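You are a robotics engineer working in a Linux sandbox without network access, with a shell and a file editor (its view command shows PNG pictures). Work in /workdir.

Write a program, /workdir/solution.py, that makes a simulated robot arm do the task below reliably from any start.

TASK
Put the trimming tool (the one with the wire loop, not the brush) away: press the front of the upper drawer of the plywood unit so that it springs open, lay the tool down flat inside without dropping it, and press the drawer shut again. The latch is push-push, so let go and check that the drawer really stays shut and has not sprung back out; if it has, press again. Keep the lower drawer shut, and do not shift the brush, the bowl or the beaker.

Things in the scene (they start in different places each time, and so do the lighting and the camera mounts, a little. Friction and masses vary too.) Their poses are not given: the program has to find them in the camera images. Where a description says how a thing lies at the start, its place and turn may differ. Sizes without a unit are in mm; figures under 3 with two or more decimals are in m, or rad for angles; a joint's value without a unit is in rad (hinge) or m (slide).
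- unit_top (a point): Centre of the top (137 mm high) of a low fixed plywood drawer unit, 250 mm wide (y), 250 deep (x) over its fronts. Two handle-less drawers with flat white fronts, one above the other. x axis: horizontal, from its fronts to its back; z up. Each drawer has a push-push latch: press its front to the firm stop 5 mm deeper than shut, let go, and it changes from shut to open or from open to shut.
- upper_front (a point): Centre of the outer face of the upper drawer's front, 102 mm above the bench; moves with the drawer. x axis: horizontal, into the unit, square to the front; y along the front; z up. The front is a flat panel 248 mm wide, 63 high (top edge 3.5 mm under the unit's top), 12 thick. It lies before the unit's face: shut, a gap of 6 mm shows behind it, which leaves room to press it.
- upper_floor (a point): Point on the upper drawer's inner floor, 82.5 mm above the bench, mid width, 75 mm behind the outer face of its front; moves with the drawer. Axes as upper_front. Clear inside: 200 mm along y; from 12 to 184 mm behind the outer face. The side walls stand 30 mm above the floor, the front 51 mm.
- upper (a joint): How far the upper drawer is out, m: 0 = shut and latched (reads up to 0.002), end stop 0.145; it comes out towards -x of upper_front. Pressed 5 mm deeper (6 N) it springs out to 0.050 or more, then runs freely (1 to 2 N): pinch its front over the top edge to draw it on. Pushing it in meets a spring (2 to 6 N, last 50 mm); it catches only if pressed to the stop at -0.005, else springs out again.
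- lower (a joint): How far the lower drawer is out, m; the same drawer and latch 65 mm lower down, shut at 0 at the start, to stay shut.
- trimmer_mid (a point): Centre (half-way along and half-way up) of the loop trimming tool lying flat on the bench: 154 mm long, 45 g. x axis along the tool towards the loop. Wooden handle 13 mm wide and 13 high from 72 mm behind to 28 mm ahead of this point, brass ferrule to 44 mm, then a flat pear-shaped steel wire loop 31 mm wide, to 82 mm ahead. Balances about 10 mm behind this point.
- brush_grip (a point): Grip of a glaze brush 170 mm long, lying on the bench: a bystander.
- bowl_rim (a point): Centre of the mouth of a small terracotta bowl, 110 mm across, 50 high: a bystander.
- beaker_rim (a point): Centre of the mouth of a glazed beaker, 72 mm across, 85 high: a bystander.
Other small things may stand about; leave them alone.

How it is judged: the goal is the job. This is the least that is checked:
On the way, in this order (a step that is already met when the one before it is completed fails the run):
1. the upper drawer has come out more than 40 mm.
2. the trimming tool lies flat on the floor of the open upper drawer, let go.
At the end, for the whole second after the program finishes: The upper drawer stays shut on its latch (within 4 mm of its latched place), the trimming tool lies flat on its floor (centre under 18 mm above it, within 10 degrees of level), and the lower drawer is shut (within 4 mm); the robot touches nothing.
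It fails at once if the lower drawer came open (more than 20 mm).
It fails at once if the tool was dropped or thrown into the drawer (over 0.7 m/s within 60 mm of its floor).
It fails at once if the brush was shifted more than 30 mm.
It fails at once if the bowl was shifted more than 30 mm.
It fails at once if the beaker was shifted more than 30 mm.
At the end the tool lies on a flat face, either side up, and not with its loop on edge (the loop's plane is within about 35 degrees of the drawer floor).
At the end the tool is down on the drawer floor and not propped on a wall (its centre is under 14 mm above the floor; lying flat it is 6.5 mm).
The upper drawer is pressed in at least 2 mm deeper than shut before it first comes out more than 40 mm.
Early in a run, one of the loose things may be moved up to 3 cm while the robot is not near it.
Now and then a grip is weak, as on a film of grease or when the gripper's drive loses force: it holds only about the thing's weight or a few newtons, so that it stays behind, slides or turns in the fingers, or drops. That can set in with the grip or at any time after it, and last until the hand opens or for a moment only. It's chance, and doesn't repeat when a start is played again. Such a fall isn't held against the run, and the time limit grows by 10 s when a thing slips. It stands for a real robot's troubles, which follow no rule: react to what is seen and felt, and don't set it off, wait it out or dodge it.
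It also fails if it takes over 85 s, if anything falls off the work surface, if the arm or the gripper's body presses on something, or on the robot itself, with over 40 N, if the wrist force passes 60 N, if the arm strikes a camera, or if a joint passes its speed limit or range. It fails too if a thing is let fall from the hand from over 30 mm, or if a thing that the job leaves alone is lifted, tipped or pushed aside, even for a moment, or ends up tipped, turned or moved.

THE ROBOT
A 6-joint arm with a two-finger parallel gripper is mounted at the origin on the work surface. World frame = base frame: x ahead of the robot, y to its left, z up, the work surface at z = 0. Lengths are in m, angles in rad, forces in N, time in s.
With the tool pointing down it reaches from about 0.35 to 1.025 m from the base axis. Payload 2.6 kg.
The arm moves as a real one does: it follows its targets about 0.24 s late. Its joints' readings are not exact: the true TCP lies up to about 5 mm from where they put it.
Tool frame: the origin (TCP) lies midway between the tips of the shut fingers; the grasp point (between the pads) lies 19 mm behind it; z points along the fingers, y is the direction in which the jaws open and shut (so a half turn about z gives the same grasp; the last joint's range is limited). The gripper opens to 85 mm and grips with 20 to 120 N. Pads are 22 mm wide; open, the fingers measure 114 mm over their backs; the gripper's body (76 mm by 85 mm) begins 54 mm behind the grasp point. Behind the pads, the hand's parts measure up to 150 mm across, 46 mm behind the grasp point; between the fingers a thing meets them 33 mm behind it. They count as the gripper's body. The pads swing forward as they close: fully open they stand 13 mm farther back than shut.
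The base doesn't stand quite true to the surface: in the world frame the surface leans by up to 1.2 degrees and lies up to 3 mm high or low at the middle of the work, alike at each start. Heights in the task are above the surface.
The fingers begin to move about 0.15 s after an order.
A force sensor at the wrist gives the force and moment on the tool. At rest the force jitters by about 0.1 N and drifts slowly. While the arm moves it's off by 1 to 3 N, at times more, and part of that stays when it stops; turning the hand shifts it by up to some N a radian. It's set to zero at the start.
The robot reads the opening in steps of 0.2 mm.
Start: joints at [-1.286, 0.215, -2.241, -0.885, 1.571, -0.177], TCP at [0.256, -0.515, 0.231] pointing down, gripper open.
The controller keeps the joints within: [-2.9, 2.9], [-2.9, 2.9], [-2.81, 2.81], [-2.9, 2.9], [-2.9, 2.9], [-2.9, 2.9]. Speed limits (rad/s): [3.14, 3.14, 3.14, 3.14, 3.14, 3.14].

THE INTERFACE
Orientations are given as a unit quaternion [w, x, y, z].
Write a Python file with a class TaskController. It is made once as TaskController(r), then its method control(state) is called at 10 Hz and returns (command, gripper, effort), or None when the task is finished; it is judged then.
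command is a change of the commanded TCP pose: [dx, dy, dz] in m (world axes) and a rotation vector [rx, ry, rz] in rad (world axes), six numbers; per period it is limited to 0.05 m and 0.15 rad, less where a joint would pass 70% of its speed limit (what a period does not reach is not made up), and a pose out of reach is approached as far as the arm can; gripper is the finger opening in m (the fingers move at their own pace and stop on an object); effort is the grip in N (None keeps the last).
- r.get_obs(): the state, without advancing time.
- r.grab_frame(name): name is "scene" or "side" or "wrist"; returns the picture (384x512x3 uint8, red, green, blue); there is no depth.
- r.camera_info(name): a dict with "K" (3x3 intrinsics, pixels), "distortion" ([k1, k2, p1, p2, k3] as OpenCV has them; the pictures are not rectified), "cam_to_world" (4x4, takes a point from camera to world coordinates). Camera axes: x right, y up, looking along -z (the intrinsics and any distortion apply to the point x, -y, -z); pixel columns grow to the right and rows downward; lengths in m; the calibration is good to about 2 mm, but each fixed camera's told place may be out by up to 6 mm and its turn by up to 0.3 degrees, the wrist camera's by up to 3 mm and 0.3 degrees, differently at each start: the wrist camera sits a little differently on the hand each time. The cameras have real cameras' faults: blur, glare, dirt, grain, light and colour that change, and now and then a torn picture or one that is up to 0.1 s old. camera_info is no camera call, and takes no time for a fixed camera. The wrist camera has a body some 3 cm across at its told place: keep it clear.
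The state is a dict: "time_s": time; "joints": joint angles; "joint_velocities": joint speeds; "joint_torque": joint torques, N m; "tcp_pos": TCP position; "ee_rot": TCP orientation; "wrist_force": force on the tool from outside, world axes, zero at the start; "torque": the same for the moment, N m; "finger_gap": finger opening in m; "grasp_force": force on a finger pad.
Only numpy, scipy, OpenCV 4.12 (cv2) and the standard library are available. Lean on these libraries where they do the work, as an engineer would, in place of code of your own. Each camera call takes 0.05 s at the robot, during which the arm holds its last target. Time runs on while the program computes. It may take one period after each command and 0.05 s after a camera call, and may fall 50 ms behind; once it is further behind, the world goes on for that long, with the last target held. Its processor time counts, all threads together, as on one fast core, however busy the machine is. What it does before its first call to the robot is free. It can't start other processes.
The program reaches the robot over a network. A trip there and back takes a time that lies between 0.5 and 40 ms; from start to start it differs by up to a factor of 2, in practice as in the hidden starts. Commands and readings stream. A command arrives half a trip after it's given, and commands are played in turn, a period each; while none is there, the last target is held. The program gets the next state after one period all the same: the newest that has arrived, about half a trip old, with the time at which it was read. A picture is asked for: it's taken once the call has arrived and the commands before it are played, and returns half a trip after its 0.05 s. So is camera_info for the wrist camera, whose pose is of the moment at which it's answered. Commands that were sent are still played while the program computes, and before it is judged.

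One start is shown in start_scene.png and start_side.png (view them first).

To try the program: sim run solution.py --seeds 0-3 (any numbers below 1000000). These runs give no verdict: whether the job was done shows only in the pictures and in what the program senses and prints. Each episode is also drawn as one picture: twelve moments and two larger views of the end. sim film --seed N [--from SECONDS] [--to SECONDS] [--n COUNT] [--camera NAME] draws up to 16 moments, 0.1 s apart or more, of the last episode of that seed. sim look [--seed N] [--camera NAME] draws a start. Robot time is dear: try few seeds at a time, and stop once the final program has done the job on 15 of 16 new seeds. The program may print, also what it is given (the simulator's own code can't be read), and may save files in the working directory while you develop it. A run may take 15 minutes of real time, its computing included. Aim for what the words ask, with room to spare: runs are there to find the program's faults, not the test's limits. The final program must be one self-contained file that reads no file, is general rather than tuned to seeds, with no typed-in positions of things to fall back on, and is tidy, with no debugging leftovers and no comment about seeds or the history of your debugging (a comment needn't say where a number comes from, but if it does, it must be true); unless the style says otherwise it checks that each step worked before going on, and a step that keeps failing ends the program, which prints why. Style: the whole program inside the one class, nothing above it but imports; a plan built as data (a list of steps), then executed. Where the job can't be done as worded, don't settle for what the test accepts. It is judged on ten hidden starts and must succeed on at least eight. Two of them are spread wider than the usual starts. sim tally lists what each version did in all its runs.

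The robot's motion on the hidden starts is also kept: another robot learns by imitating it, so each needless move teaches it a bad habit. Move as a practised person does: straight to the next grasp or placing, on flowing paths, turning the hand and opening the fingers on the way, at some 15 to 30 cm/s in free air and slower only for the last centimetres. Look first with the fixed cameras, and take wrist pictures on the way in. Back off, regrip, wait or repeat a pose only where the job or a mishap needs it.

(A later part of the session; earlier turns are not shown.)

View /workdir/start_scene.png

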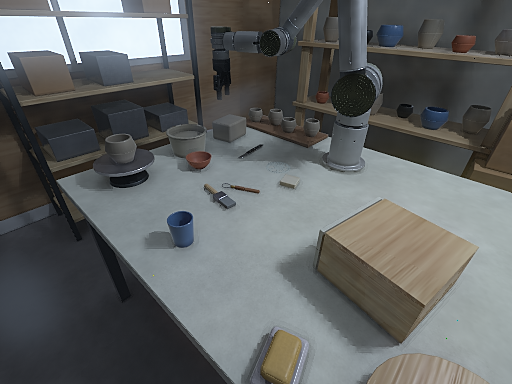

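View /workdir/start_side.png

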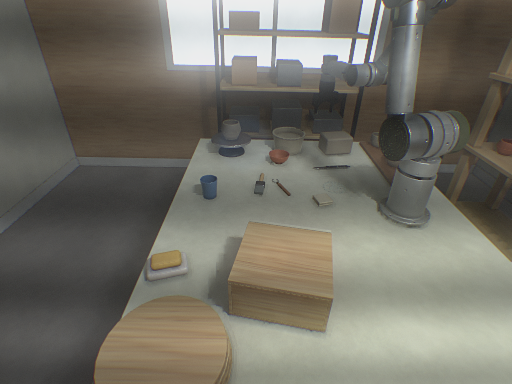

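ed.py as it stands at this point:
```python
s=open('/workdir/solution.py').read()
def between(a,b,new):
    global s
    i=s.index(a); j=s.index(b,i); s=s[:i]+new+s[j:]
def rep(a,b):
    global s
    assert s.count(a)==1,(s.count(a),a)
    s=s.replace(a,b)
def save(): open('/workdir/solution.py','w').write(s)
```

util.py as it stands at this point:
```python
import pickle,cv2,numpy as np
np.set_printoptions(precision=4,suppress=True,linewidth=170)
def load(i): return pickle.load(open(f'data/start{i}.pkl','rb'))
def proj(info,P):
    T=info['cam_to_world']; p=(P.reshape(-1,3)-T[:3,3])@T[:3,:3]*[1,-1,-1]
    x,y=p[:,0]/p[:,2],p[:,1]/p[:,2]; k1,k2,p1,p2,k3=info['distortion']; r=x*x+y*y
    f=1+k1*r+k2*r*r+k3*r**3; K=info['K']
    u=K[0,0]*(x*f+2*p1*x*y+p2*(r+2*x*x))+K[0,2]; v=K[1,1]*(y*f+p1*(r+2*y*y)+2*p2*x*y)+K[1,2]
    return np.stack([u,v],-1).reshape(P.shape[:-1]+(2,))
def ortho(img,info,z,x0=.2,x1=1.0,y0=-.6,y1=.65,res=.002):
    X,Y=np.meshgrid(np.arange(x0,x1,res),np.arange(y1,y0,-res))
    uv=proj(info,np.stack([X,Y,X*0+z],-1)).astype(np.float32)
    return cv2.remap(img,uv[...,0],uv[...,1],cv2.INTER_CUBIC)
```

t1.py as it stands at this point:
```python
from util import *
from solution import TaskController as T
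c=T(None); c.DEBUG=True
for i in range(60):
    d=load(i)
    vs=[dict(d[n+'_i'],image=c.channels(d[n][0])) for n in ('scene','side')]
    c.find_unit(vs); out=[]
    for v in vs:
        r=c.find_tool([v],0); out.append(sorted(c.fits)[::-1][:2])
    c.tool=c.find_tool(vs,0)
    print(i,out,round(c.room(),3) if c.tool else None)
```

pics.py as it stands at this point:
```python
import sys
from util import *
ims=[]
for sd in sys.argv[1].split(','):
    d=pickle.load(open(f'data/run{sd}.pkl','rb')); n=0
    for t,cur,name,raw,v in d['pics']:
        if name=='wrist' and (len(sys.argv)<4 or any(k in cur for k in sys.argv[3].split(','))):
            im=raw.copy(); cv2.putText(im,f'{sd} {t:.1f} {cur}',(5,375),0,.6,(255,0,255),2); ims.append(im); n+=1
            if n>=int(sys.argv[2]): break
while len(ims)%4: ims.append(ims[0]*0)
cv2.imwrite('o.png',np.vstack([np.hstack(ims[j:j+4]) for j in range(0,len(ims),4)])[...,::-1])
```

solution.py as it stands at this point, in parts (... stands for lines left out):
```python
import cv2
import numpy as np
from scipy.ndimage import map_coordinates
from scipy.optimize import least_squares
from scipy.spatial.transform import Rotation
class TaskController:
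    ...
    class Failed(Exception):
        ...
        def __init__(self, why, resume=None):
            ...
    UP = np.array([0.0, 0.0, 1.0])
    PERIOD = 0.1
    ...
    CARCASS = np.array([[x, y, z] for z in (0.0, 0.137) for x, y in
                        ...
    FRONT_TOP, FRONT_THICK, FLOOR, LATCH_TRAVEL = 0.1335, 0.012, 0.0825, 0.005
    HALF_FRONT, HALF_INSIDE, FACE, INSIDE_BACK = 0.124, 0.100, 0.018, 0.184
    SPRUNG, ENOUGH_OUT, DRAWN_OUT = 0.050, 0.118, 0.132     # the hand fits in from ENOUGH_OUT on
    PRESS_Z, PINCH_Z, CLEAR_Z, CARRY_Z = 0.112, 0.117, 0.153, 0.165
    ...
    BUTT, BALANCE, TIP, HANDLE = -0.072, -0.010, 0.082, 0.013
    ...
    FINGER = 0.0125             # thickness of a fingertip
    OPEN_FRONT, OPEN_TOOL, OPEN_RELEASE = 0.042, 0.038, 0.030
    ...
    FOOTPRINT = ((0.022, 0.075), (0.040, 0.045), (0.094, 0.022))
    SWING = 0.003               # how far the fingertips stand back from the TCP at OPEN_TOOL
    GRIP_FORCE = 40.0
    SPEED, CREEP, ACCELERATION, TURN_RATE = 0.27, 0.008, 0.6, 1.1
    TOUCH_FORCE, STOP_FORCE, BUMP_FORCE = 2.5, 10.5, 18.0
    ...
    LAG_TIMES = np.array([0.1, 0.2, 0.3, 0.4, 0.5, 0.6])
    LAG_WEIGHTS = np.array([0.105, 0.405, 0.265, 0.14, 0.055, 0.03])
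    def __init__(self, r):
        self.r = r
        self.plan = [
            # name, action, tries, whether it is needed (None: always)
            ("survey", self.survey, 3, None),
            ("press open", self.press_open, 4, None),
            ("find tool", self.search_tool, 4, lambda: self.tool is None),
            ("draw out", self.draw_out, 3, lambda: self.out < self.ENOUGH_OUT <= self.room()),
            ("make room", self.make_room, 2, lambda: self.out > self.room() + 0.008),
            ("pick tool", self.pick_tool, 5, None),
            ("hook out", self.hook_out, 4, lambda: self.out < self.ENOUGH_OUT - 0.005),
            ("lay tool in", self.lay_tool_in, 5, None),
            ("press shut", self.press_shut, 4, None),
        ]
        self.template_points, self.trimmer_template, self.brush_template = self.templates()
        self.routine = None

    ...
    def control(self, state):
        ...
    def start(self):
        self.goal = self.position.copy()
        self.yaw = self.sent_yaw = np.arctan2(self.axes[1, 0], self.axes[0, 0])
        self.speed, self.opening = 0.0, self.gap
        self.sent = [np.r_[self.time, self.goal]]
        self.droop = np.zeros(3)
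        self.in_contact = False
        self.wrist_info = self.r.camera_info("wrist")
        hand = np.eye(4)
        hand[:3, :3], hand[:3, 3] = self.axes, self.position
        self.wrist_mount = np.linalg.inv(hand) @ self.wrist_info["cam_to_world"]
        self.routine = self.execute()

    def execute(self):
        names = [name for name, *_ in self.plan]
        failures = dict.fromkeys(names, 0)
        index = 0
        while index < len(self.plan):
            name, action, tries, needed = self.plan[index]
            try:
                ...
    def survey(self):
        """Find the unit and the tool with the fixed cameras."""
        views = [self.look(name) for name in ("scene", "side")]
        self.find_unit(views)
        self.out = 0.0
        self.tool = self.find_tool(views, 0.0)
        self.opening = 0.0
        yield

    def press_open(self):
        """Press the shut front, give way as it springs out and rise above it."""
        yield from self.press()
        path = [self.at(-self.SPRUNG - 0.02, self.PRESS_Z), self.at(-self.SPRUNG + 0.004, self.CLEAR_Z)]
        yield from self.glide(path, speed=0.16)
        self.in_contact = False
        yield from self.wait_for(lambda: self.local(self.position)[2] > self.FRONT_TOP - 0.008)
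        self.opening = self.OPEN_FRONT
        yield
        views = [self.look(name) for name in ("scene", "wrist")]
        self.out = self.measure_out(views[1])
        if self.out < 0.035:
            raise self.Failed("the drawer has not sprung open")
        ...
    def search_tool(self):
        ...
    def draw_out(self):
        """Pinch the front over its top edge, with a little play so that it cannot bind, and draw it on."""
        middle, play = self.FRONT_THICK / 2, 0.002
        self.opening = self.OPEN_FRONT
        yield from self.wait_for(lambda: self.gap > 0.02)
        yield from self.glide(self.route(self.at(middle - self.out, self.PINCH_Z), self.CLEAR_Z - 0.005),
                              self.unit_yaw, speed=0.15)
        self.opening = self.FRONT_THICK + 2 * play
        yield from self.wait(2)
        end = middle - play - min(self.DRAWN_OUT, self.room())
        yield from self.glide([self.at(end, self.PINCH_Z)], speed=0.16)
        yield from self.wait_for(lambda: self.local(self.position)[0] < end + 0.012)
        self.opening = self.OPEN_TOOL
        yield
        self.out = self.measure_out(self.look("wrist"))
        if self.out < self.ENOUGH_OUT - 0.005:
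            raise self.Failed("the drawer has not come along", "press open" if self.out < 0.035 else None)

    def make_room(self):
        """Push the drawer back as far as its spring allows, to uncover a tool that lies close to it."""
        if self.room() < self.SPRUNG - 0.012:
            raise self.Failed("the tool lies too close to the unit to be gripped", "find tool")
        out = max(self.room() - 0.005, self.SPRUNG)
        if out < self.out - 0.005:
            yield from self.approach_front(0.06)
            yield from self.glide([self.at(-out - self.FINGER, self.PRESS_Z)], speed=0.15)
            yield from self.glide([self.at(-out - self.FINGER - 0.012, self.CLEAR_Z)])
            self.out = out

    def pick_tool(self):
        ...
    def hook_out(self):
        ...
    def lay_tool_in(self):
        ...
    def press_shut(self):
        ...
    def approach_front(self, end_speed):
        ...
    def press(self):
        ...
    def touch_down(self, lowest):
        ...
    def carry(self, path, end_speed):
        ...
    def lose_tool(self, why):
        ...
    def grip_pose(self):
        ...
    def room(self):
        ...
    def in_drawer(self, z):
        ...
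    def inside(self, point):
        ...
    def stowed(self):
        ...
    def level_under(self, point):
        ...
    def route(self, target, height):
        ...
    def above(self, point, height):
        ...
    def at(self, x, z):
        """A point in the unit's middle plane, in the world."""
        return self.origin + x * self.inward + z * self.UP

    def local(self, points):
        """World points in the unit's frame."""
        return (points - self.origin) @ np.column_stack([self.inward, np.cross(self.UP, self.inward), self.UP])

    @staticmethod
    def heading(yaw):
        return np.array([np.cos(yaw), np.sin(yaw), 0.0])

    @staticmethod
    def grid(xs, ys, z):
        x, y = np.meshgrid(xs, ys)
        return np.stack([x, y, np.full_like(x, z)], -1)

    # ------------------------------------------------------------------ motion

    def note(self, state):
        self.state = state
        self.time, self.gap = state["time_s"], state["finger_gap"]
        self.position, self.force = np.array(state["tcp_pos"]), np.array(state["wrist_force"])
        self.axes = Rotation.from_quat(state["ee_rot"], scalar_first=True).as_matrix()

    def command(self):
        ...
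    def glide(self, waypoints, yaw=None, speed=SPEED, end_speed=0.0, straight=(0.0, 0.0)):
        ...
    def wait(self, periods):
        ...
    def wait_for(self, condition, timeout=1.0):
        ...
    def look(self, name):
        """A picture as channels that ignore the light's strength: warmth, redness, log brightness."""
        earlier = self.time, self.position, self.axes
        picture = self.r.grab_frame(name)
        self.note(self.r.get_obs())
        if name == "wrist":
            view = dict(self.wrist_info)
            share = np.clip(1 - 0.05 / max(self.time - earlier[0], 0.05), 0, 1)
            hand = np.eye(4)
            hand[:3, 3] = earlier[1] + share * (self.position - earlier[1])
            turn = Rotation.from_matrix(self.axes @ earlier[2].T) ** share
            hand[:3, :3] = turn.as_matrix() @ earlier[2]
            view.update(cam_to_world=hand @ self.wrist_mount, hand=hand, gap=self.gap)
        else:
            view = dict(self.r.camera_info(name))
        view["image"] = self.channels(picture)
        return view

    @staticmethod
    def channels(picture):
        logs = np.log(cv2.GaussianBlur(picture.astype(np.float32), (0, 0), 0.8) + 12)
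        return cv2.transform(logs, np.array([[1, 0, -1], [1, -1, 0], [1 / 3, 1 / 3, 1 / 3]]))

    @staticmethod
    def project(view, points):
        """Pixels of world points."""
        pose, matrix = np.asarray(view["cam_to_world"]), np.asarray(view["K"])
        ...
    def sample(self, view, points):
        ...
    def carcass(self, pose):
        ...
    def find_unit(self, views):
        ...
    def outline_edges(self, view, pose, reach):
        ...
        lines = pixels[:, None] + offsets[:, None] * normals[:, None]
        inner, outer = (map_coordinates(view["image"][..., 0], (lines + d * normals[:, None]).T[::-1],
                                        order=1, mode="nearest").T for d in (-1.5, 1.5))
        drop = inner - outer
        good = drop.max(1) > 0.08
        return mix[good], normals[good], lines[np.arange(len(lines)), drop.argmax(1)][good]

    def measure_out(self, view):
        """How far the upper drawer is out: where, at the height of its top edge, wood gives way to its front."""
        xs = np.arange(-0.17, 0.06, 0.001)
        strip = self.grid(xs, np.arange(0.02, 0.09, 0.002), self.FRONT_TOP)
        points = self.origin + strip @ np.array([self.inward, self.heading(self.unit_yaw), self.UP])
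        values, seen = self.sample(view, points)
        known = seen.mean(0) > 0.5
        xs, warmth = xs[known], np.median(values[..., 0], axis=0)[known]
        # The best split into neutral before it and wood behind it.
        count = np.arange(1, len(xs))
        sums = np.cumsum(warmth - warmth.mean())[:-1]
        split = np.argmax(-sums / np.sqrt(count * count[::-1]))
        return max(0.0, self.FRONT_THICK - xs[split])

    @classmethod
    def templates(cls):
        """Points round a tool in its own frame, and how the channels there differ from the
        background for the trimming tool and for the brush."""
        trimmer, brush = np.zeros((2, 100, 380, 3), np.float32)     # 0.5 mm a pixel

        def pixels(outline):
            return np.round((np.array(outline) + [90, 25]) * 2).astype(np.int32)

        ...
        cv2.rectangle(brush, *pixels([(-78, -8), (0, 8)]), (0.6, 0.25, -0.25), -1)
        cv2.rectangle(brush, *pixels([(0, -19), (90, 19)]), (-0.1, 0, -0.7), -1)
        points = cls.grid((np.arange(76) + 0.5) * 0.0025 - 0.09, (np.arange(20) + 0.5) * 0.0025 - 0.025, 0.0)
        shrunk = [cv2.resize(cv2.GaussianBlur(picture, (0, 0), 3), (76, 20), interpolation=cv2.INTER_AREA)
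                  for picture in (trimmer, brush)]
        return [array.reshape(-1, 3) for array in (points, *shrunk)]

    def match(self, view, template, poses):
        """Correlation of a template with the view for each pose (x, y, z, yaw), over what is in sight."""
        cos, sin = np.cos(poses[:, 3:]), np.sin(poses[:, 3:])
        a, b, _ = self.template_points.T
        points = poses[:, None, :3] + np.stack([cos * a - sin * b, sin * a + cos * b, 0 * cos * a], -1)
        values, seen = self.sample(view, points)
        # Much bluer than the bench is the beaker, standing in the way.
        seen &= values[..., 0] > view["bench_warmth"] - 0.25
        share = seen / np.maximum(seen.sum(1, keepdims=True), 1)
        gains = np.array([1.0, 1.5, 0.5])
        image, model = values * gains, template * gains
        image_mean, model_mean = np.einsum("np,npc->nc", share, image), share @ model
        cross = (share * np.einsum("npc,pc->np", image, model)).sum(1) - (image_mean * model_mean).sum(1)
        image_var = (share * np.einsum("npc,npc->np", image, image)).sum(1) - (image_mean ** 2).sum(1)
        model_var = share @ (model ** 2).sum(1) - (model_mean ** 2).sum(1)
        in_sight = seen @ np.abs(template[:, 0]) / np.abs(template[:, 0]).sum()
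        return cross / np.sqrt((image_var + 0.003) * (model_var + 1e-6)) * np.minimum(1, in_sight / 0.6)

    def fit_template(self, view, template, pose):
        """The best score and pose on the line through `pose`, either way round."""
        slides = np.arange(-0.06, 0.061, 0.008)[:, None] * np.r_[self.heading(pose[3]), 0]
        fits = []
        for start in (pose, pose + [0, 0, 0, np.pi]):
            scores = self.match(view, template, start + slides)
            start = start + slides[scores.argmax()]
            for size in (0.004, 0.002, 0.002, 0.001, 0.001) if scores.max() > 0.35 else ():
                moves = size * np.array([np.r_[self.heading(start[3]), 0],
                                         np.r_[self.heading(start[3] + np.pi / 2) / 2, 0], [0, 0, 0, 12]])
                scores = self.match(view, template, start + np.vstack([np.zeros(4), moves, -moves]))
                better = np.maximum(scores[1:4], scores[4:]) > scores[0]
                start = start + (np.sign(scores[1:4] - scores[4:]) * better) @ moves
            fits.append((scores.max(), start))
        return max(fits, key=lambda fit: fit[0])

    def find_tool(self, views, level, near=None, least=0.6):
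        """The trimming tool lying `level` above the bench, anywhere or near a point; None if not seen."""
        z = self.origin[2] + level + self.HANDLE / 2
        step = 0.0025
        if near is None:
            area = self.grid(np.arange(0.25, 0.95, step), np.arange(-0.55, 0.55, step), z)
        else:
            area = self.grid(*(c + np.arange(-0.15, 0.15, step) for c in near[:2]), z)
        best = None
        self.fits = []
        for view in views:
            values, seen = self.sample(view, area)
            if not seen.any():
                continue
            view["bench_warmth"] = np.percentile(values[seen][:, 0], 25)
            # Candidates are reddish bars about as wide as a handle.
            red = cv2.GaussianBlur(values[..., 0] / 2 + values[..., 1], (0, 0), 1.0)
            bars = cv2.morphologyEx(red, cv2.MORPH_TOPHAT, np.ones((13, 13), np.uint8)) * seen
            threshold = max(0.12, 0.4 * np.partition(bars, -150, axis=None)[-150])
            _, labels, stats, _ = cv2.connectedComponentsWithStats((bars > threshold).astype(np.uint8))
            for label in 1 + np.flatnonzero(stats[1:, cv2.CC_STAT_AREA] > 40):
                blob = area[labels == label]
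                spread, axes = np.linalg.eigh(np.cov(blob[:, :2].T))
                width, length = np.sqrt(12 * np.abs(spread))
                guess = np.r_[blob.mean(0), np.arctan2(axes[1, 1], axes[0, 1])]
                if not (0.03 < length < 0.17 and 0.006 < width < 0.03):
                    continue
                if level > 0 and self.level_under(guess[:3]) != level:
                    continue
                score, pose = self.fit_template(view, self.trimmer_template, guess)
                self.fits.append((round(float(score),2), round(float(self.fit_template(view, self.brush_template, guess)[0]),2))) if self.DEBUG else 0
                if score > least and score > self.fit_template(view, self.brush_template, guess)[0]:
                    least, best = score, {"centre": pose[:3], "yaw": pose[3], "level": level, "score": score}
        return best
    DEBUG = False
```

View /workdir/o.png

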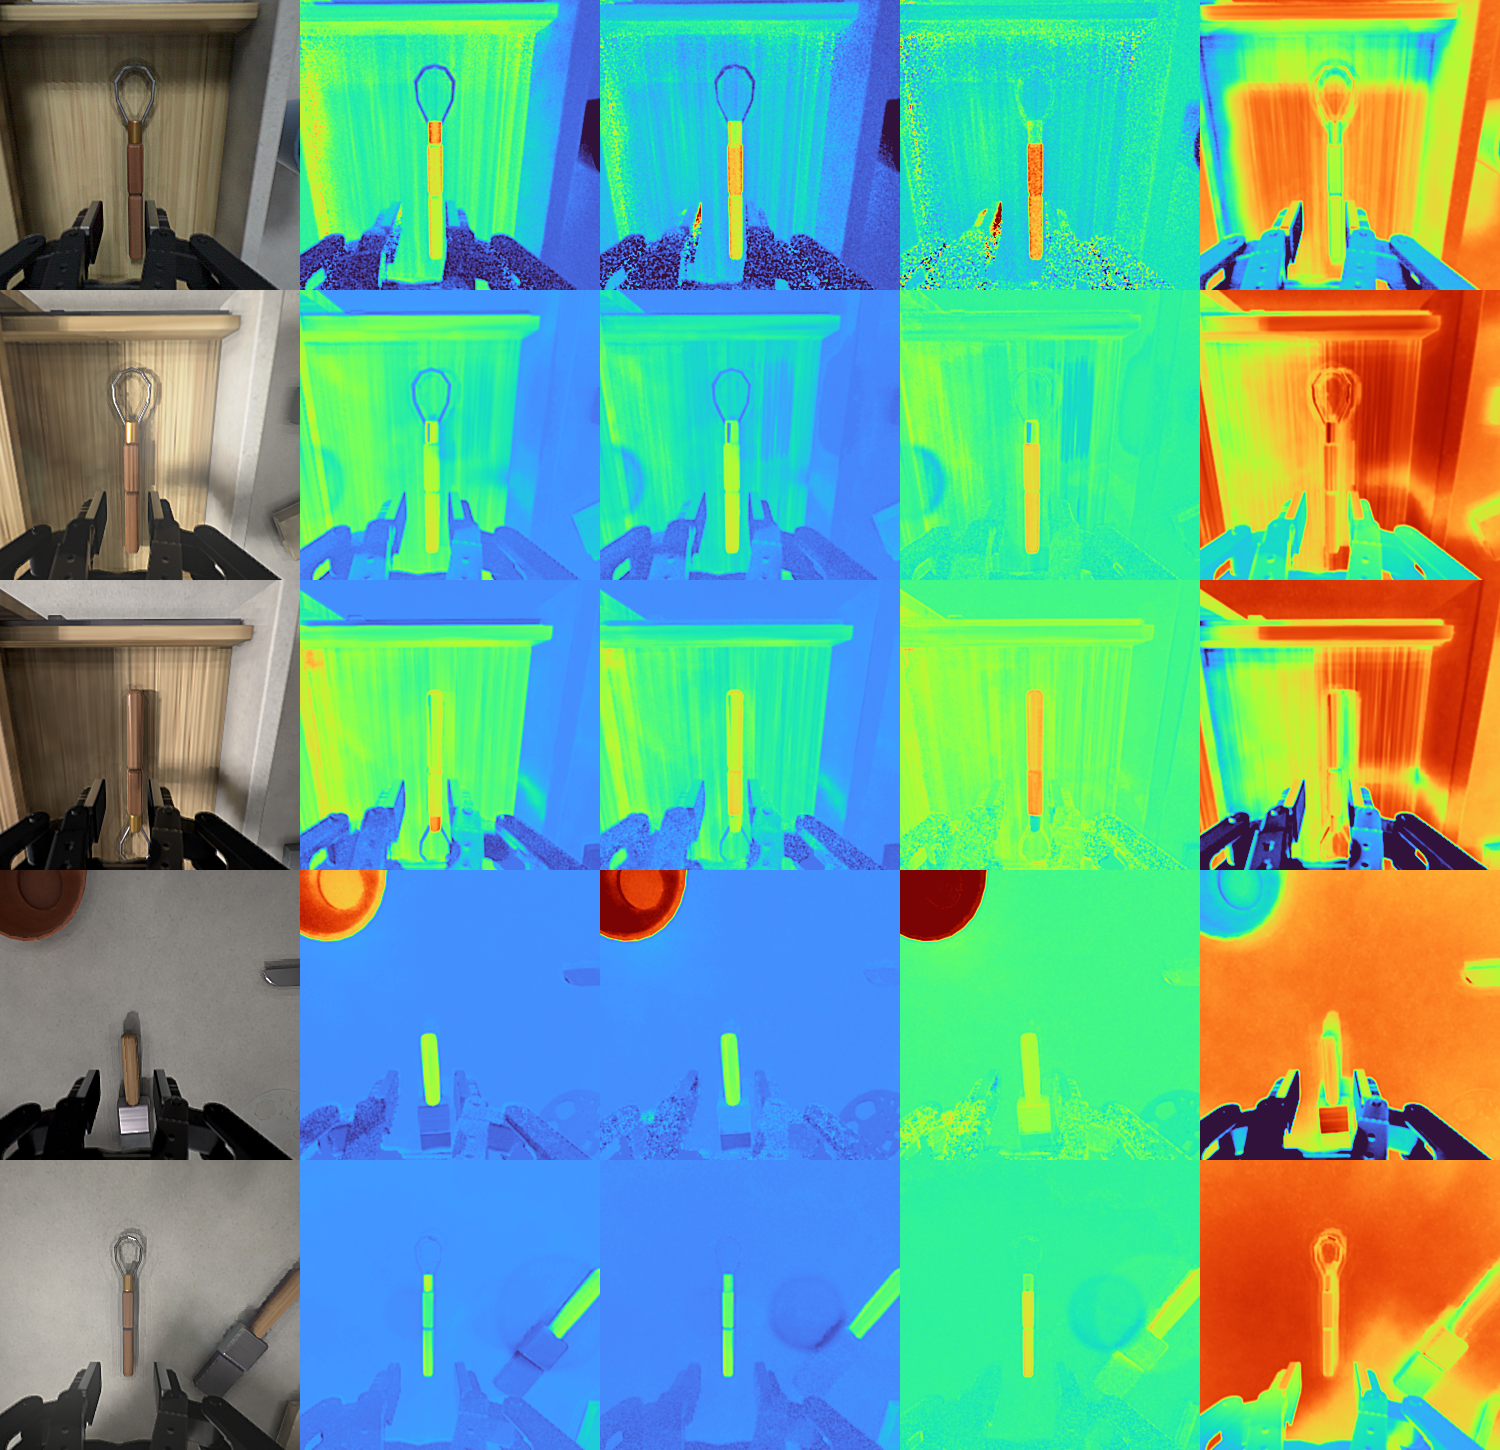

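```bash
cd /workdir; python3 - <<'E'
from ed import *
rep("[[1, 0, -1], [1, -1, 0], [1 / 3, 1 / 3, 1 / 3]]","[[1, 0, -1], [0.65, -1, 0.35], [1 / 3, 1 / 3, 1 / 3]]")
rep('"""A picture as channels that ignore the light\'s strength: warmth, redness, log brightness."""','"""A picture with its camera\'s calibration; for the wrist, with the hand\'s pose at that moment."""')
rep('''    def channels(picture):
''','''    def channels(picture):
        """Warmth, redness beyond that of pale wood, and brightness, from the logs of the colours."""
''')
rep("        self.template_points, self.trimmer_template, self.brush_template = self.templates()\n","        self.template_points, self.templates = self.draw_templates()\n")
between("    @classmethod\n    def templates","    def match",'''    @classmethod
    def draw_templates(cls):
        """Points round a tool in its own frame and, for each thing to be recognised, how the
        channels there differ from the background and how much each channel counts."""
        def draw(parts, gains):
            picture = np.zeros((100, 380, 3), np.float32)       # 0.5 mm a pixel
            for outline, colour in parts:                       # outlines in mm
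                pixels = (np.array(outline, np.int32) + [90, 25]).astype(np.int32) * 2
                if len(outline) == 2:
                    cv2.rectangle(picture, *pixels, colour, -1)
                else:
                    cv2.polylines(picture, [pixels], False, colour, 4)
            picture = cv2.resize(cv2.GaussianBlur(picture, (0, 0), 3), (76, 20), interpolation=cv2.INTER_AREA)
            return picture.reshape(-1, 3), np.array(gains)

        half = [(44, 4), (58, 13), (68, 15), (78, 10), (82, 0)]
        trimmer = (half + [(x, -y) for x, y in half[::-1]], [(28, -5), (44, 5)], [(-72, -7), (28, 7)])
        brush = ([(-78, -8), (0, 8)], [(0, -19), (90, 19)])
        templates = {
            "on bench": draw(zip(trimmer, [(0, 0, -0.7), (0.8, -0.06, -0.2), (0.6, 0.13, -0.7)]), (1, 3, 0.45)),
            "on wood": draw(zip(trimmer, [(-0.5, 0, -0.1), (0.3, -0.06, 0), (0.15, 0.13, -0.4)]), (1, 5, 0.15)),
            "brush": draw(zip(brush, [(0.6, 0.04, -0.25), (-0.1, 0, -0.7)]), (1, 3, 0.45)),
        }
        points = cls.grid((np.arange(76) + 0.5) * 0.0025 - 0.09, (np.arange(20) + 0.5) * 0.0025 - 0.025, 0.0)
        return points.reshape(-1, 3), templates

''')
rep("def match(self, view, template, poses):","def match(self, view, name, poses):")
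rep('''        cos, sin = np.cos(poses''','''        template, gains = self.templates[name]
        cos, sin = np.cos(poses''')
rep('''        # Much bluer than the bench is the beaker, standing in the way.
        seen &= values[..., 0] > view["bench_warmth"] - 0.25
''','''        seen &= values[..., 0] > view["neutral"] - 0.25      # anything bluer is the beaker, in the way
''')
rep("        gains = np.array([1.0, 1.5, 0.5])\n","")
rep("seen @ np.abs(template[:, 0]) / np.abs(template[:, 0]).sum()","seen @ np.abs(template[:, 1]) / np.abs(template[:, 1]).sum()")
rep("def fit_template(self, view, template, pose):","def fit_template(self, view, name, pose):")
rep("self.match(view, template, start + slides)","self.match(view, name, start + slides)")
rep("self.match(view, template, start + np","self.match(view, name, start + np")
rep('''        view["image"] = self.channels(picture)
''','''        view["image"] = self.channels(picture)
        view["neutral"] = self.neutral(view["image"])
''')
rep('''    @staticmethod
    def project(''','''    @staticmethod
    def neutral(image):
        """The warmth of grey in this light: that of the coolest well-lit quarter of the picture."""
        pixels = image[::4, ::4].reshape(-1, 3)
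        return np.percentile(pixels[pixels[:, 2] >= np.percentile(pixels[:, 2], 40), 0], 20)

    @staticmethod
    def project(''')
between('''            if not seen.any():''','''            threshold =''','''            # Candidates are reddish bars about as wide as a handle.
            red = cv2.GaussianBlur(values @ np.array([0.15 if level else 0.6, 2.5, 0], np.float32), (0, 0), 1.0)
            bars = cv2.morphologyEx(red, cv2.MORPH_TOPHAT, np.ones((13, 13), np.uint8)) * seen
''')
between("                score, pose = self.fit_template","        return best",'''                score, pose = self.fit_template(view, "on wood" if level else "on bench", guess)
                self.fits.append((round(float(score),2), round(float(self.fit_template(view, "brush", guess)[0]),2), (self.local(pose[:3])*1e3).round().tolist()[:2], int(np.degrees(pose[3]-self.unit_yaw)%360))) if self.DEBUG else 0
                if score > least and score > self.fit_template(view, "brush", guess)[0] + 0.05:
                    least, best = score, {"centre": pose[:3], "yaw": pose[3], "level": level, "score": score}
''')
between("    def measure_out","    @classmethod\n    def draw_templates",'''    def measure_out(self, view):
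        """How far the upper drawer is out, from where its wood gives way to its white front."""
        xs = np.arange(-0.165, 0.05, 0.001)
        strip = self.grid(xs, np.arange(0.02, 0.09, 0.002), self.FRONT_TOP)
        values, seen = self.sample(view, self.origin + strip @ np.array(
            [self.inward, self.heading(self.unit_yaw), self.UP]))
        known = seen.mean(0) > 0.5
        xs, warmth = xs[known], np.median(values[..., 0], axis=0)[known]
        # Brightly lit wood looks pale, so a little warmth counts as much as a lot.
        wood = np.clip((warmth - view["neutral"] - 0.05) / 0.1, 0, 1)
        edge = xs[np.argmin(np.cumsum(wood - 0.5))]
        # From behind the front, that edge is where the floor meets it.
        eye_x, _, eye_z = self.local(view["cam_to_world"][:3, 3])
        if eye_x > edge:
            edge = eye_x + (edge - eye_x) * (eye_z - self.FLOOR) / (eye_z - self.FRONT_TOP)
        return max(0.0, self.FRONT_THICK - edge)

''')
between('        self.opening = self.FRONT_THICK + 2 * play','    def make_room','''        self.opening = 0.0
        yield from self.wait_for(lambda: self.gap < self.FRONT_THICK + 0.015)
        yield from self.wait(2)
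        if abs(self.gap - self.FRONT_THICK) > 0.004:
            yield from self.glide([self.above(self.goal, self.CLEAR_Z)])
            yield from self.wait(3)
            self.out = self.measure_out(self.look("wrist"))
            raise self.Failed("the fingers missed the front", "press open" if self.out < 0.035 else None)
        self.opening = self.FRONT_THICK + 2 * play
        self.out = min(self.DRAWN_OUT, self.room())
        end = middle - play - self.out
        yield from self.glide([self.at(end, self.PINCH_Z)], speed=0.16)
        yield from self.wait_for(lambda: self.local(self.position)[0] < end + 0.012)
        self.opening = self.OPEN_TOOL
        yield

''')
rep('"""Pinch the front over its top edge, with a little play so that it cannot bind, and draw it on."""','"""Pinch the front over its top edge, ease the grip so that it cannot bind, and draw it on."""')
save()
E
cat > t1.py <<'E'
from util import *
from solution import TaskController as T
c=T(None); c.DEBUG=True
def mk(v,im):
    v=dict(v,image=c.channels(im)); v['neutral']=c.neutral(v['image']); return v
if __name__=='__main__':
  for i in range(60):
    d=load(i)
    vs=[mk(d[n+'_i'],d[n][0]) for n in ('scene','side')]
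    c.find_unit(vs); out=[]
    for v in vs:
        r=c.find_tool([v],0); f=sorted(c.fits)[::-1]; out.append((f[0],[x[:2] for x in f[1:2]]))
    print(i,out)
E
cat > t2.py <<'E'
from t1 import *
import sys
for sd in sys.argv[1].split(','):
    d=pickle.load(open(f'data/run{sd}.pkl','rb')); c.origin,c.inward,c.unit_yaw,c.wrist_mount=d['origin'],d['inward'],d['unit_yaw'],d['mount']
    for t,cur,name,raw,v in d['pics'][:18]:
        if t<2: continue
        v=mk(v,raw); o=[]
        for lv in (0,c.FLOOR):
            c.out=.13; c.find_tool([v],lv); o.append(sorted(c.fits)[::-1][:2])
        print(sd,f'{t:.1f}',cur,name,round(float(v['neutral']),2),round(c.measure_out(v),3) if name=='wrist' and abs(c.local(v['hand'][:3,3])[:2]).max()<.15 else '',*o)
E
python3 t1.py; python3 t2.py 1,2,3
```

```text
0 [((0.88, 0.6, [-179.0, -328.0], 194), [(0.62, 0.74)]), ((0.82, 0.58, [-167.0, -328.0], 193), [(0.63, 0.84)])]
1 [((0.83, 0.52, [-373.0, 165.0], 303), []), ((0.8, 0.49, [-375.0, 169.0], 303), [(0.53, 0.82)])]
2 [((0.84, 0.63, [-268.0, -169.0], 303), [(0.57, 0.77)]), ((0.9, 0.6, [-269.0, -172.0], 303), [(0.61, 0.84)])]
3 [((0.9, 0.55, [-295.0, -24.0], 266), [(0.46, 0.74)]), ((0.84, 0.54, [-305.0, -22.0], 267), [(0.55, 0.77)])]
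4 [((0.91, 0.59, [-249.0, -160.0], 43), [(0.51, 0.77)]), ((0.81, 0.55, [-238.0, -164.0], 44), [(0.59, 0.72)])]
5 [((0.76, 0.5, [-485.0, -4.0], 326), [(0.53, 0.78)]), ((0.82, 0.51, [-471.0, -8.0], 323), [(0.56, 0.75)])]
6 [((0.89, 0.62, [-400.0, 9.0], 22), [(0.5, 0.69)]), ((0.79, 0.56, [-396.0, 16.0], 22), [(0.61, 0.74)])]
7 [((0.8, 0.67, [-304.0, -89.0], 169), [(0.61, 0.79)]), ((0.83, 0.52, [-302.0, -97.0], 168), [(0.6, 0.83)])]
8 [((0.81, 0.51, [-462.0, 177.0], 110), [(0.56, 0.75)]), ((0.82, 0.48, [-472.0, 189.0], 110), [(0.56, 0.82)])]
9 [((0.89, 0.6, [-266.0, 57.0], 256), [(0.62, 0.81)]), ((0.85, 0.53, [-255.0, 49.0], 258), [(0.58, 0.76)])]
10 [((0.88, 0.66, [-192.0, -87.0], 59), [(0.49, 0.77)]), ((0.55, 0.48, [-226.0, -64.0], 245), [(0.52, 0.79)])]
11 [((0.9, 0.58, [-323.0, -213.0], 275), [(0.6, 0.83)]), ((0.87, 0.56, [-321.0, -221.0], 276), [(0.67, 0.81)])]
12 [((0.51, 0.78, [-396.0, -84.0], 87), [(0.48, 0.39)]), ((0.74, 0.64, [-216.0, -301.0], 185), [(0.56, 0.8)])]
13 [((0.87, 0.62, [-234.0, -157.0], 305), [(0.46, 0.74)]), ((0.89, 0.58, [-242.0, -159.0], 304), [(0.57, 0.8)])]
14 [((0.89, 0.51, [-346.0, 83.0], 251), [(0.61, 0.81)]), ((0.86, 0.51, [-352.0, 83.0], 252), [(0.52, 0.78)])]
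15 [((0.86, 0.57, [-528.0, -132.0], 200), [(0.47, 0.79)]), ((0.7, 0.45, [-531.0, -129.0], 199), [(0.44, 0.35)])]
16 [((0.85, 0.56, [-247.0, -102.0], 176), []), ((0.79, 0.53, [-264.0, -100.0], 174), [(0.55, 0.81)])]
17 [((0.89, 0.54, [-387.0, 153.0], 40), [(0.48, 0.78)]), ((0.8, 0.47, [-395.0, 159.0], 40), [(0.57, 0.73)])]
18 [((0.88, 0.57, [-444.0, -143.0], 241), [(0.42, 0.37)]), ((0.83, 0.54, [-443.0, -140.0], 243), [(0.44, 0.77)])]
19 [((0.89, 0.57, [-358.0, -68.0], 71), [(0.55, 0.77)]), ((0.88, 0.58, [-352.0, -76.0], 71), [(0.57, 0.82)])]
20 [((0.9, 0.55, [-371.0, 248.0], 17), [(0.57, 0.73)]), ((0.76, 0.45, [-370.0, 243.0], 19), [(0.56, 0.81)])]
21 [((0.81, 0.51, [-376.0, -14.0], 331), [(0.54, 0.77)]), ((0.8, 0.53, [-368.0, -12.0], 329), [(0.58, 0.76)])]
22 [((0.91, 0.59, [-310.0, 67.0], 212), [(0.58, 0.47)]), ((0.85, 0.52, [-315.0, 68.0], 213), [(0.46, 0.78)])]
23 [((0.91, 0.65, [-242.0, -150.0], 220), [(0.44, 0.41)]), ((0.81, 0.55, [-244.0, -155.0], 221), [(0.52, 0.75)])]
24 [((0.89, 0.6, [-534.0, -165.0], 51), [(0.51, 0.74)]), ((0.82, 0.57, [-545.0, -167.0], 53), [(0.55, 0.8)])]
25 [((0.87, 0.58, [-390.0, -146.0], 29), [(0.44, 0.75)]), ((0.76, 0.47, [-389.0, -147.0], 30), [(0.48, 0.78)])]
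26 [((0.84, 0.56, [-407.0, 43.0], 103), [(0.55, 0.84)]), ((0.87, 0.57, [-411.0, 46.0], 103), [(0.53, 0.83)])]
27 [((0.87, 0.62, [-192.0, -88.0], 258), [(0.58, 0.72)]), ((0.64, 0.78, [-384.0, 11.0], 268), [(0.61, 0.5)])]
28 [((0.73, 0.52, [-181.0, -79.0], 309), [(0.48, 0.36)]), ((0.47, 0.44, [-231.0, -117.0], 314), [(0.42, 0.36)])]
29 [((0.81, 0.6, [-323.0, -218.0], 358), [(0.52, 0.76)]), ((0.78, 0.52, [-315.0, -215.0], 357), [(0.61, 0.79)])]
30 [((0.89, 0.6, [-154.0, -51.0], 345), [(0.53, 0.82)]), ((0.55, 0.83, [-399.0, -77.0], 266), [(0.44, 0.36)])]
31 [((0.83, 0.51, [-348.0, -94.0], 137), []), ((0.81, 0.49, [-350.0, -94.0], 136), [(0.48, 0.75)])]
32 [((0.78, 0.54, [-421.0, 69.0], 320), [(0.51, 0.66)]), ((0.79, 0.54, [-413.0, 62.0], 320), [(0.53, 0.8)])]
33 [((0.88, 0.59, [-441.0, -108.0], 202), [(0.61, 0.75)]), ((0.75, 0.48, [-430.0, -109.0], 202), [(0.62, 0.8)])]
34 [((0.89, 0.57, [-404.0, 55.0], 30), [(0.56, 0.67)]), ((0.83, 0.57, [-396.0, 60.0], 30), [(0.54, 0.82)])]
35 [((0.91, 0.61, [-384.0, 16.0], 10), [(0.55, 0.84)]), ((0.82, 0.55, [-372.0, 11.0], 10), [(0.48, 0.8)])]
36 [((0.82, 0.64, [-406.0, -167.0], 349), [(0.5, 0.81)]), ((0.79, 0.61, [-426.0, -168.0], 347), [(0.55, 0.8)])]
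37 [((0.81, 0.61, [-525.0, -3.0], 175), [(0.47, 0.39)]), ((0.73, 0.5, [-529.0, -9.0], 173), [(0.55, 0.78)])]
38 [((0.89, 0.53, [-431.0, 77.0], 35), [(0.57, 0.85)]), ((0.84, 0.51, [-418.0, 68.0], 35), [(0.51, 0.79)])]
39 [((0.82, 0.51, [-364.0, -43.0], 325), [(0.09, 0.42)]), ((0.83, 0.51, [-375.0, -43.0], 326), [(0.51, 0.81)])]
40 [((0.9, 0.58, [-293.0, -2.0], 25), [(0.6, 0.67)]), ((0.79, 0.46, [-299.0, 5.0], 26), [(0.5, 0.83)])]
41 [((0.92, 0.58, [-409.0, 87.0], 0), [(0.51, 0.76)]), ((0.8, 0.5, [-420.0, 87.0], 359), [(0.59, 0.8)])]
42 [((0.77, 0.53, [-464.0, 38.0], 323), [(0.41, 0.38)]), ((0.69, 0.52, [-459.0, 33.0], 321), [(0.44, 0.33)])]
43 [((0.84, 0.53, [-221.0, 84.0], 296), [(0.43, 0.76)]), ((0.75, 0.6, [-245.0, 78.0], 295), [(0.48, 0.78)])]
44 [((0.67, 0.49, [-161.0, 28.0], 309), [(0.48, 0.48)]), ((0.54, 0.62, [-264.0, 196.0], 261), [(0.27, 0.19)])]
45 [((0.73, 0.52, [-485.0, 169.0], 293), [(0.49, 0.34)]), ((0.82, 0.52, [-474.0, 159.0], 292), [(0.43, 0.38)])]
46 [((0.83, 0.56, [-375.0, -127.0], 177), [(0.47, 0.75)]), ((0.75, 0.46, [-373.0, -130.0], 175), [(0.53, 0.76)])]
47 [((0.89, 0.6, [-214.0, -272.0], 210), [(0.5, 0.73)]), ((0.78, 0.52, [-209.0, -266.0], 209), [(0.61, 0.79)])]
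48 [((0.77, 0.55, [-548.0, 36.0], 351), [(0.48, 0.59)]), ((0.73, 0.49, [-546.0, 34.0], 349), [(0.58, 0.81)])]
49 [((0.86, 0.62, [-283.0, -180.0], 241), [(0.46, 0.75)]), ((0.74, 0.74, [-256.0, -191.0], 64), [(0.55, 0.82)])]
50 [((0.9, 0.55, [-245.0, 194.0], 73), [(0.48, 0.4)]), ((0.83, 0.52, [-274.0, 203.0], 254), [(0.52, 0.79)])]
51 [((0.84, 0.54, [-395.0, 166.0], 53), [(0.49, 0.64)]), ((0.85, 0.53, [-389.0, 165.0], 54), [(0.55, 0.77)])]
52 [((0.89, 0.57, [-343.0, -272.0], 116), [(0.48, 0.72)]), ((0.87, 0.52, [-351.0, -276.0], 116), [(0.61, 0.8)])]
53 [((0.8, 0.59, [-166.0, 106.0], 274), [(0.53, 0.76)]), ((0.62, 0.83, [-347.0, -31.0], 258), [(0.45, 0.4)])]
54 [((0.86, 0.53, [-168.0, -118.0], 4), [(0.48, 0.38)]), ((0.54, 0.8, [-328.0, -128.0], 88), [(0.5, 0.42)])]
55 [((0.9, 0.55, [-462.0, -5.0], 54), [(0.5, 0.76)]), ((0.84, 0.47, [-454.0, -7.0], 54), [(0.5, 0.75)])]
56 [((0.91, 0.54, [-247.0, 11.0], 200), [(0.58, 0.77)]), ((0.82, 0.54, [-246.0, 15.0], 200), [(0.63, 0.8)])]
57 [((0.87, 0.58, [-552.0, -61.0], 197), [(0.52, 0.8)]), ((0.75, 0.47, [-560.0, -72.0], 196), [(0.61, 0.82)])]
58 [((0.89, 0.55, [-476.0, -35.0], 32), [(0.57, 0.84)]), ((0.71, 0.41, [-457.0, -45.0], 32), [(0.55, 0.76)])]
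59 [((0.84, 0.56, [-316.0, -112.0], 303), [(0.53, 0.7)]), ((0.86, 0.58, [-311.0, -115.0], 303), [(0.45, 0.67)])]
1 6.4 press open scene 0.06  [(0.82, 0.51, [-388.0, 145.0], 303)] []
1 6.5 press open wrist -0.03 0.049 [] []
1 8.5 draw out wrist -0.03 0.128 [(0.42, 0.21, [-50.0, -110.0], 268), (0.25, 0.22, [152.0, -140.0], 94)] []
1 10.7 pick tool wrist -0.04  [(0.88, 0.54, [-385.0, 149.0], 305), (0.42, 0.32, [-486.0, 208.0], 326)] []
1 17.5 lay tool in wrist -0.03 0.165 [(0.68, 0.46, [-53.0, 12.0], 359)] [(0.89, 0.48, [-56.0, 45.0], 180)]
1 18.3 find tool scene 0.06  [(0.68, 0.4, [-108.0, 72.0], 359)] [(0.9, 0.4, [-57.0, -3.0], 0)]
1 18.4 find tool side -0.02  [(0.64, 0.45, [-185.0, 28.0], 358), (0.53, 0.82, [-339.0, 305.0], 259)] [(0.81, 0.5, [-60.0, -1.0], 358)]
1 18.5 find tool wrist -0.03 0.157 [(0.71, 0.57, [67.0, 42.0], 179), (0.71, 0.54, [-54.0, 11.0], 0)] [(0.86, 0.46, [-55.0, 1.0], 359)]
1 19.3 pick tool wrist -0.03 0.158 [(0.71, 0.53, [-55.0, 13.0], 0), (0.7, 0.56, [66.0, 30.0], 180)] [(0.86, 0.46, [-55.0, 2.0], 359)]
1 23.8 lay tool in wrist -0.03 0.149 [(0.64, 0.47, [-41.0, 56.0], 181), (0.4, 0.21, [70.0, -100.0], 94)] [(0.86, 0.44, [-46.0, 11.0], 180)]
1 28.3 press shut wrist -0.03 0.0 [(0.11, 0.3, [-219.0, 29.0], 160)] []
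2 5.6 press open scene 0.11  [(0.85, 0.71, [-247.0, -180.0], 303), (0.58, 0.78, [-371.0, -48.0], 260)] []
2 5.7 press open wrist 0.07 0.051 [(0.88, 0.71, [-259.0, -178.0], 304), (0.4, 0.67, [-387.0, -42.0], 266)] []
2 7.7 draw out wrist 0.07 0.129 [(0.89, 0.7, [-259.0, -177.0], 303), (0.75, 0.88, [-406.0, -44.0], 269)] []
2 9.6 pick tool wrist 0.07  [(0.82, 0.59, [-258.0, -178.0], 304), (0.52, 0.71, [-392.0, -47.0], 269)] []
2 13.1 find tool scene 0.12  [(0.83, 0.7, [-243.0, -175.0], 309), (0.56, 0.69, [-374.0, -47.0], 260)] []
2 13.2 find tool side -0.03  [(0.79, 0.61, [-252.0, -186.0], 306), (0.68, 0.6, [-388.0, -53.0], 270)] []
2 13.3 find tool wrist 0.06  [(0.82, 0.54, [-254.0, -174.0], 309), (0.54, 0.73, [-396.0, -46.0], 271)] []
2 14.4 pick tool wrist 0.07  [(0.84, 0.65, [-254.0, -174.0], 309), (0.55, 0.71, [-366.0, -43.0], 270)] []
2 21.2 lay tool in wrist 0.07 0.131 [(0.58, 0.44, [-50.0, 109.0], 179)] [(0.83, 0.51, [-51.0, 47.0], 179)]
2 22.0 find tool scene 0.12  [(0.61, 0.47, [-115.0, 89.0], 0), (0.56, 0.72, [-373.0, -47.0], 260)] [(0.68, 0.52, [-38.0, -0.0], 0)]
2 22.0 find tool side -0.03  [(0.72, 0.4, [-153.0, -11.0], 359), (0.55, 0.44, [-345.0, -53.0], 93)] [(0.86, 0.4, [-40.0, -3.0], 359)]
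2 22.1 find tool wrist 0.07 0.133 [(0.72, 0.87, [-407.0, -46.0], 269), (0.58, 0.29, [-51.0, 16.0], 359)] [(0.85, 0.33, [-52.0, 4.0], 359)]
2 27.1 press shut wrist 0.07 0.002 [(0.73, 0.88, [-407.0, -44.0], 269)] []
3 6.2 press open scene 0.1  [(0.9, 0.59, [-306.0, -44.0], 266), (0.61, 0.52, [-262.0, 311.0], 215)] [(0.45, 0.21, [-103.0, 105.0], 27)]
3 6.3 press open wrist 0.05 0.05 [(0.89, 0.68, [-309.0, -43.0], 267)] []
3 8.3 draw out wrist 0.05 0.129 [(0.88, 0.55, [-308.0, -42.0], 267)] []
3 10.7 pick tool wrist 0.05  [(0.84, 0.57, [-309.0, -40.0], 267)] []
3 17.0 lay tool in wrist 0.06 0.141 [] [(0.85, 0.32, [-55.0, 0.0], 179)]
3 17.8 find tool scene 0.1  [(0.63, 0.43, [-253.0, 253.0], 32), (0.6, 0.43, [-110.0, 98.0], 181)] [(0.79, 0.49, [-51.0, -3.0], 180)]
3 17.9 find tool side 0.17  [(0.67, 0.62, [-441.0, 135.0], 271), (0.52, 0.52, [-619.0, 71.0], 73)] [(0.78, 0.29, [-61.0, -0.0], 179)]
3 18.0 find tool wrist 0.05 0.141 [(0.54, 0.32, [-56.0, 45.0], 178)] [(0.81, 0.28, [-55.0, -1.0], 179)]
3 20.8 pick tool wrist 0.05  [(0.58, 0.51, [-416.0, 134.0], 274)] []
3 24.5 find tool scene 0.1  [(0.61, 0.54, [-110.0, 99.0], 181), (0.48, 0.4, [-172.0, -19.0], 267)] [(0.78, 0.58, [-51.0, -3.0], 181)]
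3 24.6 find tool side 0.17  [(0.66, 0.62, [-439.0, 135.0], 274), (0.5, 0.32, [-188.0, 15.0], 177)] [(0.77, 0.31, [-60.0, 0.0], 178)]
3 24.7 find tool wrist 0.05  [(0.58, 0.58, [-416.0, 134.0], 277)] []
3 25.7 pick tool wrist 0.05  [(0.58, 0.5, [-416.0, 134.0], 276), (0.43, 0.37, [-545.0, 30.0], 37)] []
3 29.7 find tool scene 0.1  [(0.61, 0.54, [-111.0, 99.0], 181), (0.47, 0.41, [-170.0, -19.0], 267)] [(0.78, 0.58, [-51.0, -3.0], 181)]
3 29.7 find tool side 0.17  [(0.66, 0.6, [-441.0, 136.0], 274), (0.51, 0.32, [-188.0, 14.0], 177)] [(0.77, 0.31, [-60.0, -0.0], 178)]
3 29.8 find tool wrist 0.05  [(0.58, 0.58, [-416.0, 134.0], 279), (0.52, 0.44, [-548.0, 24.0], 161)] []
```

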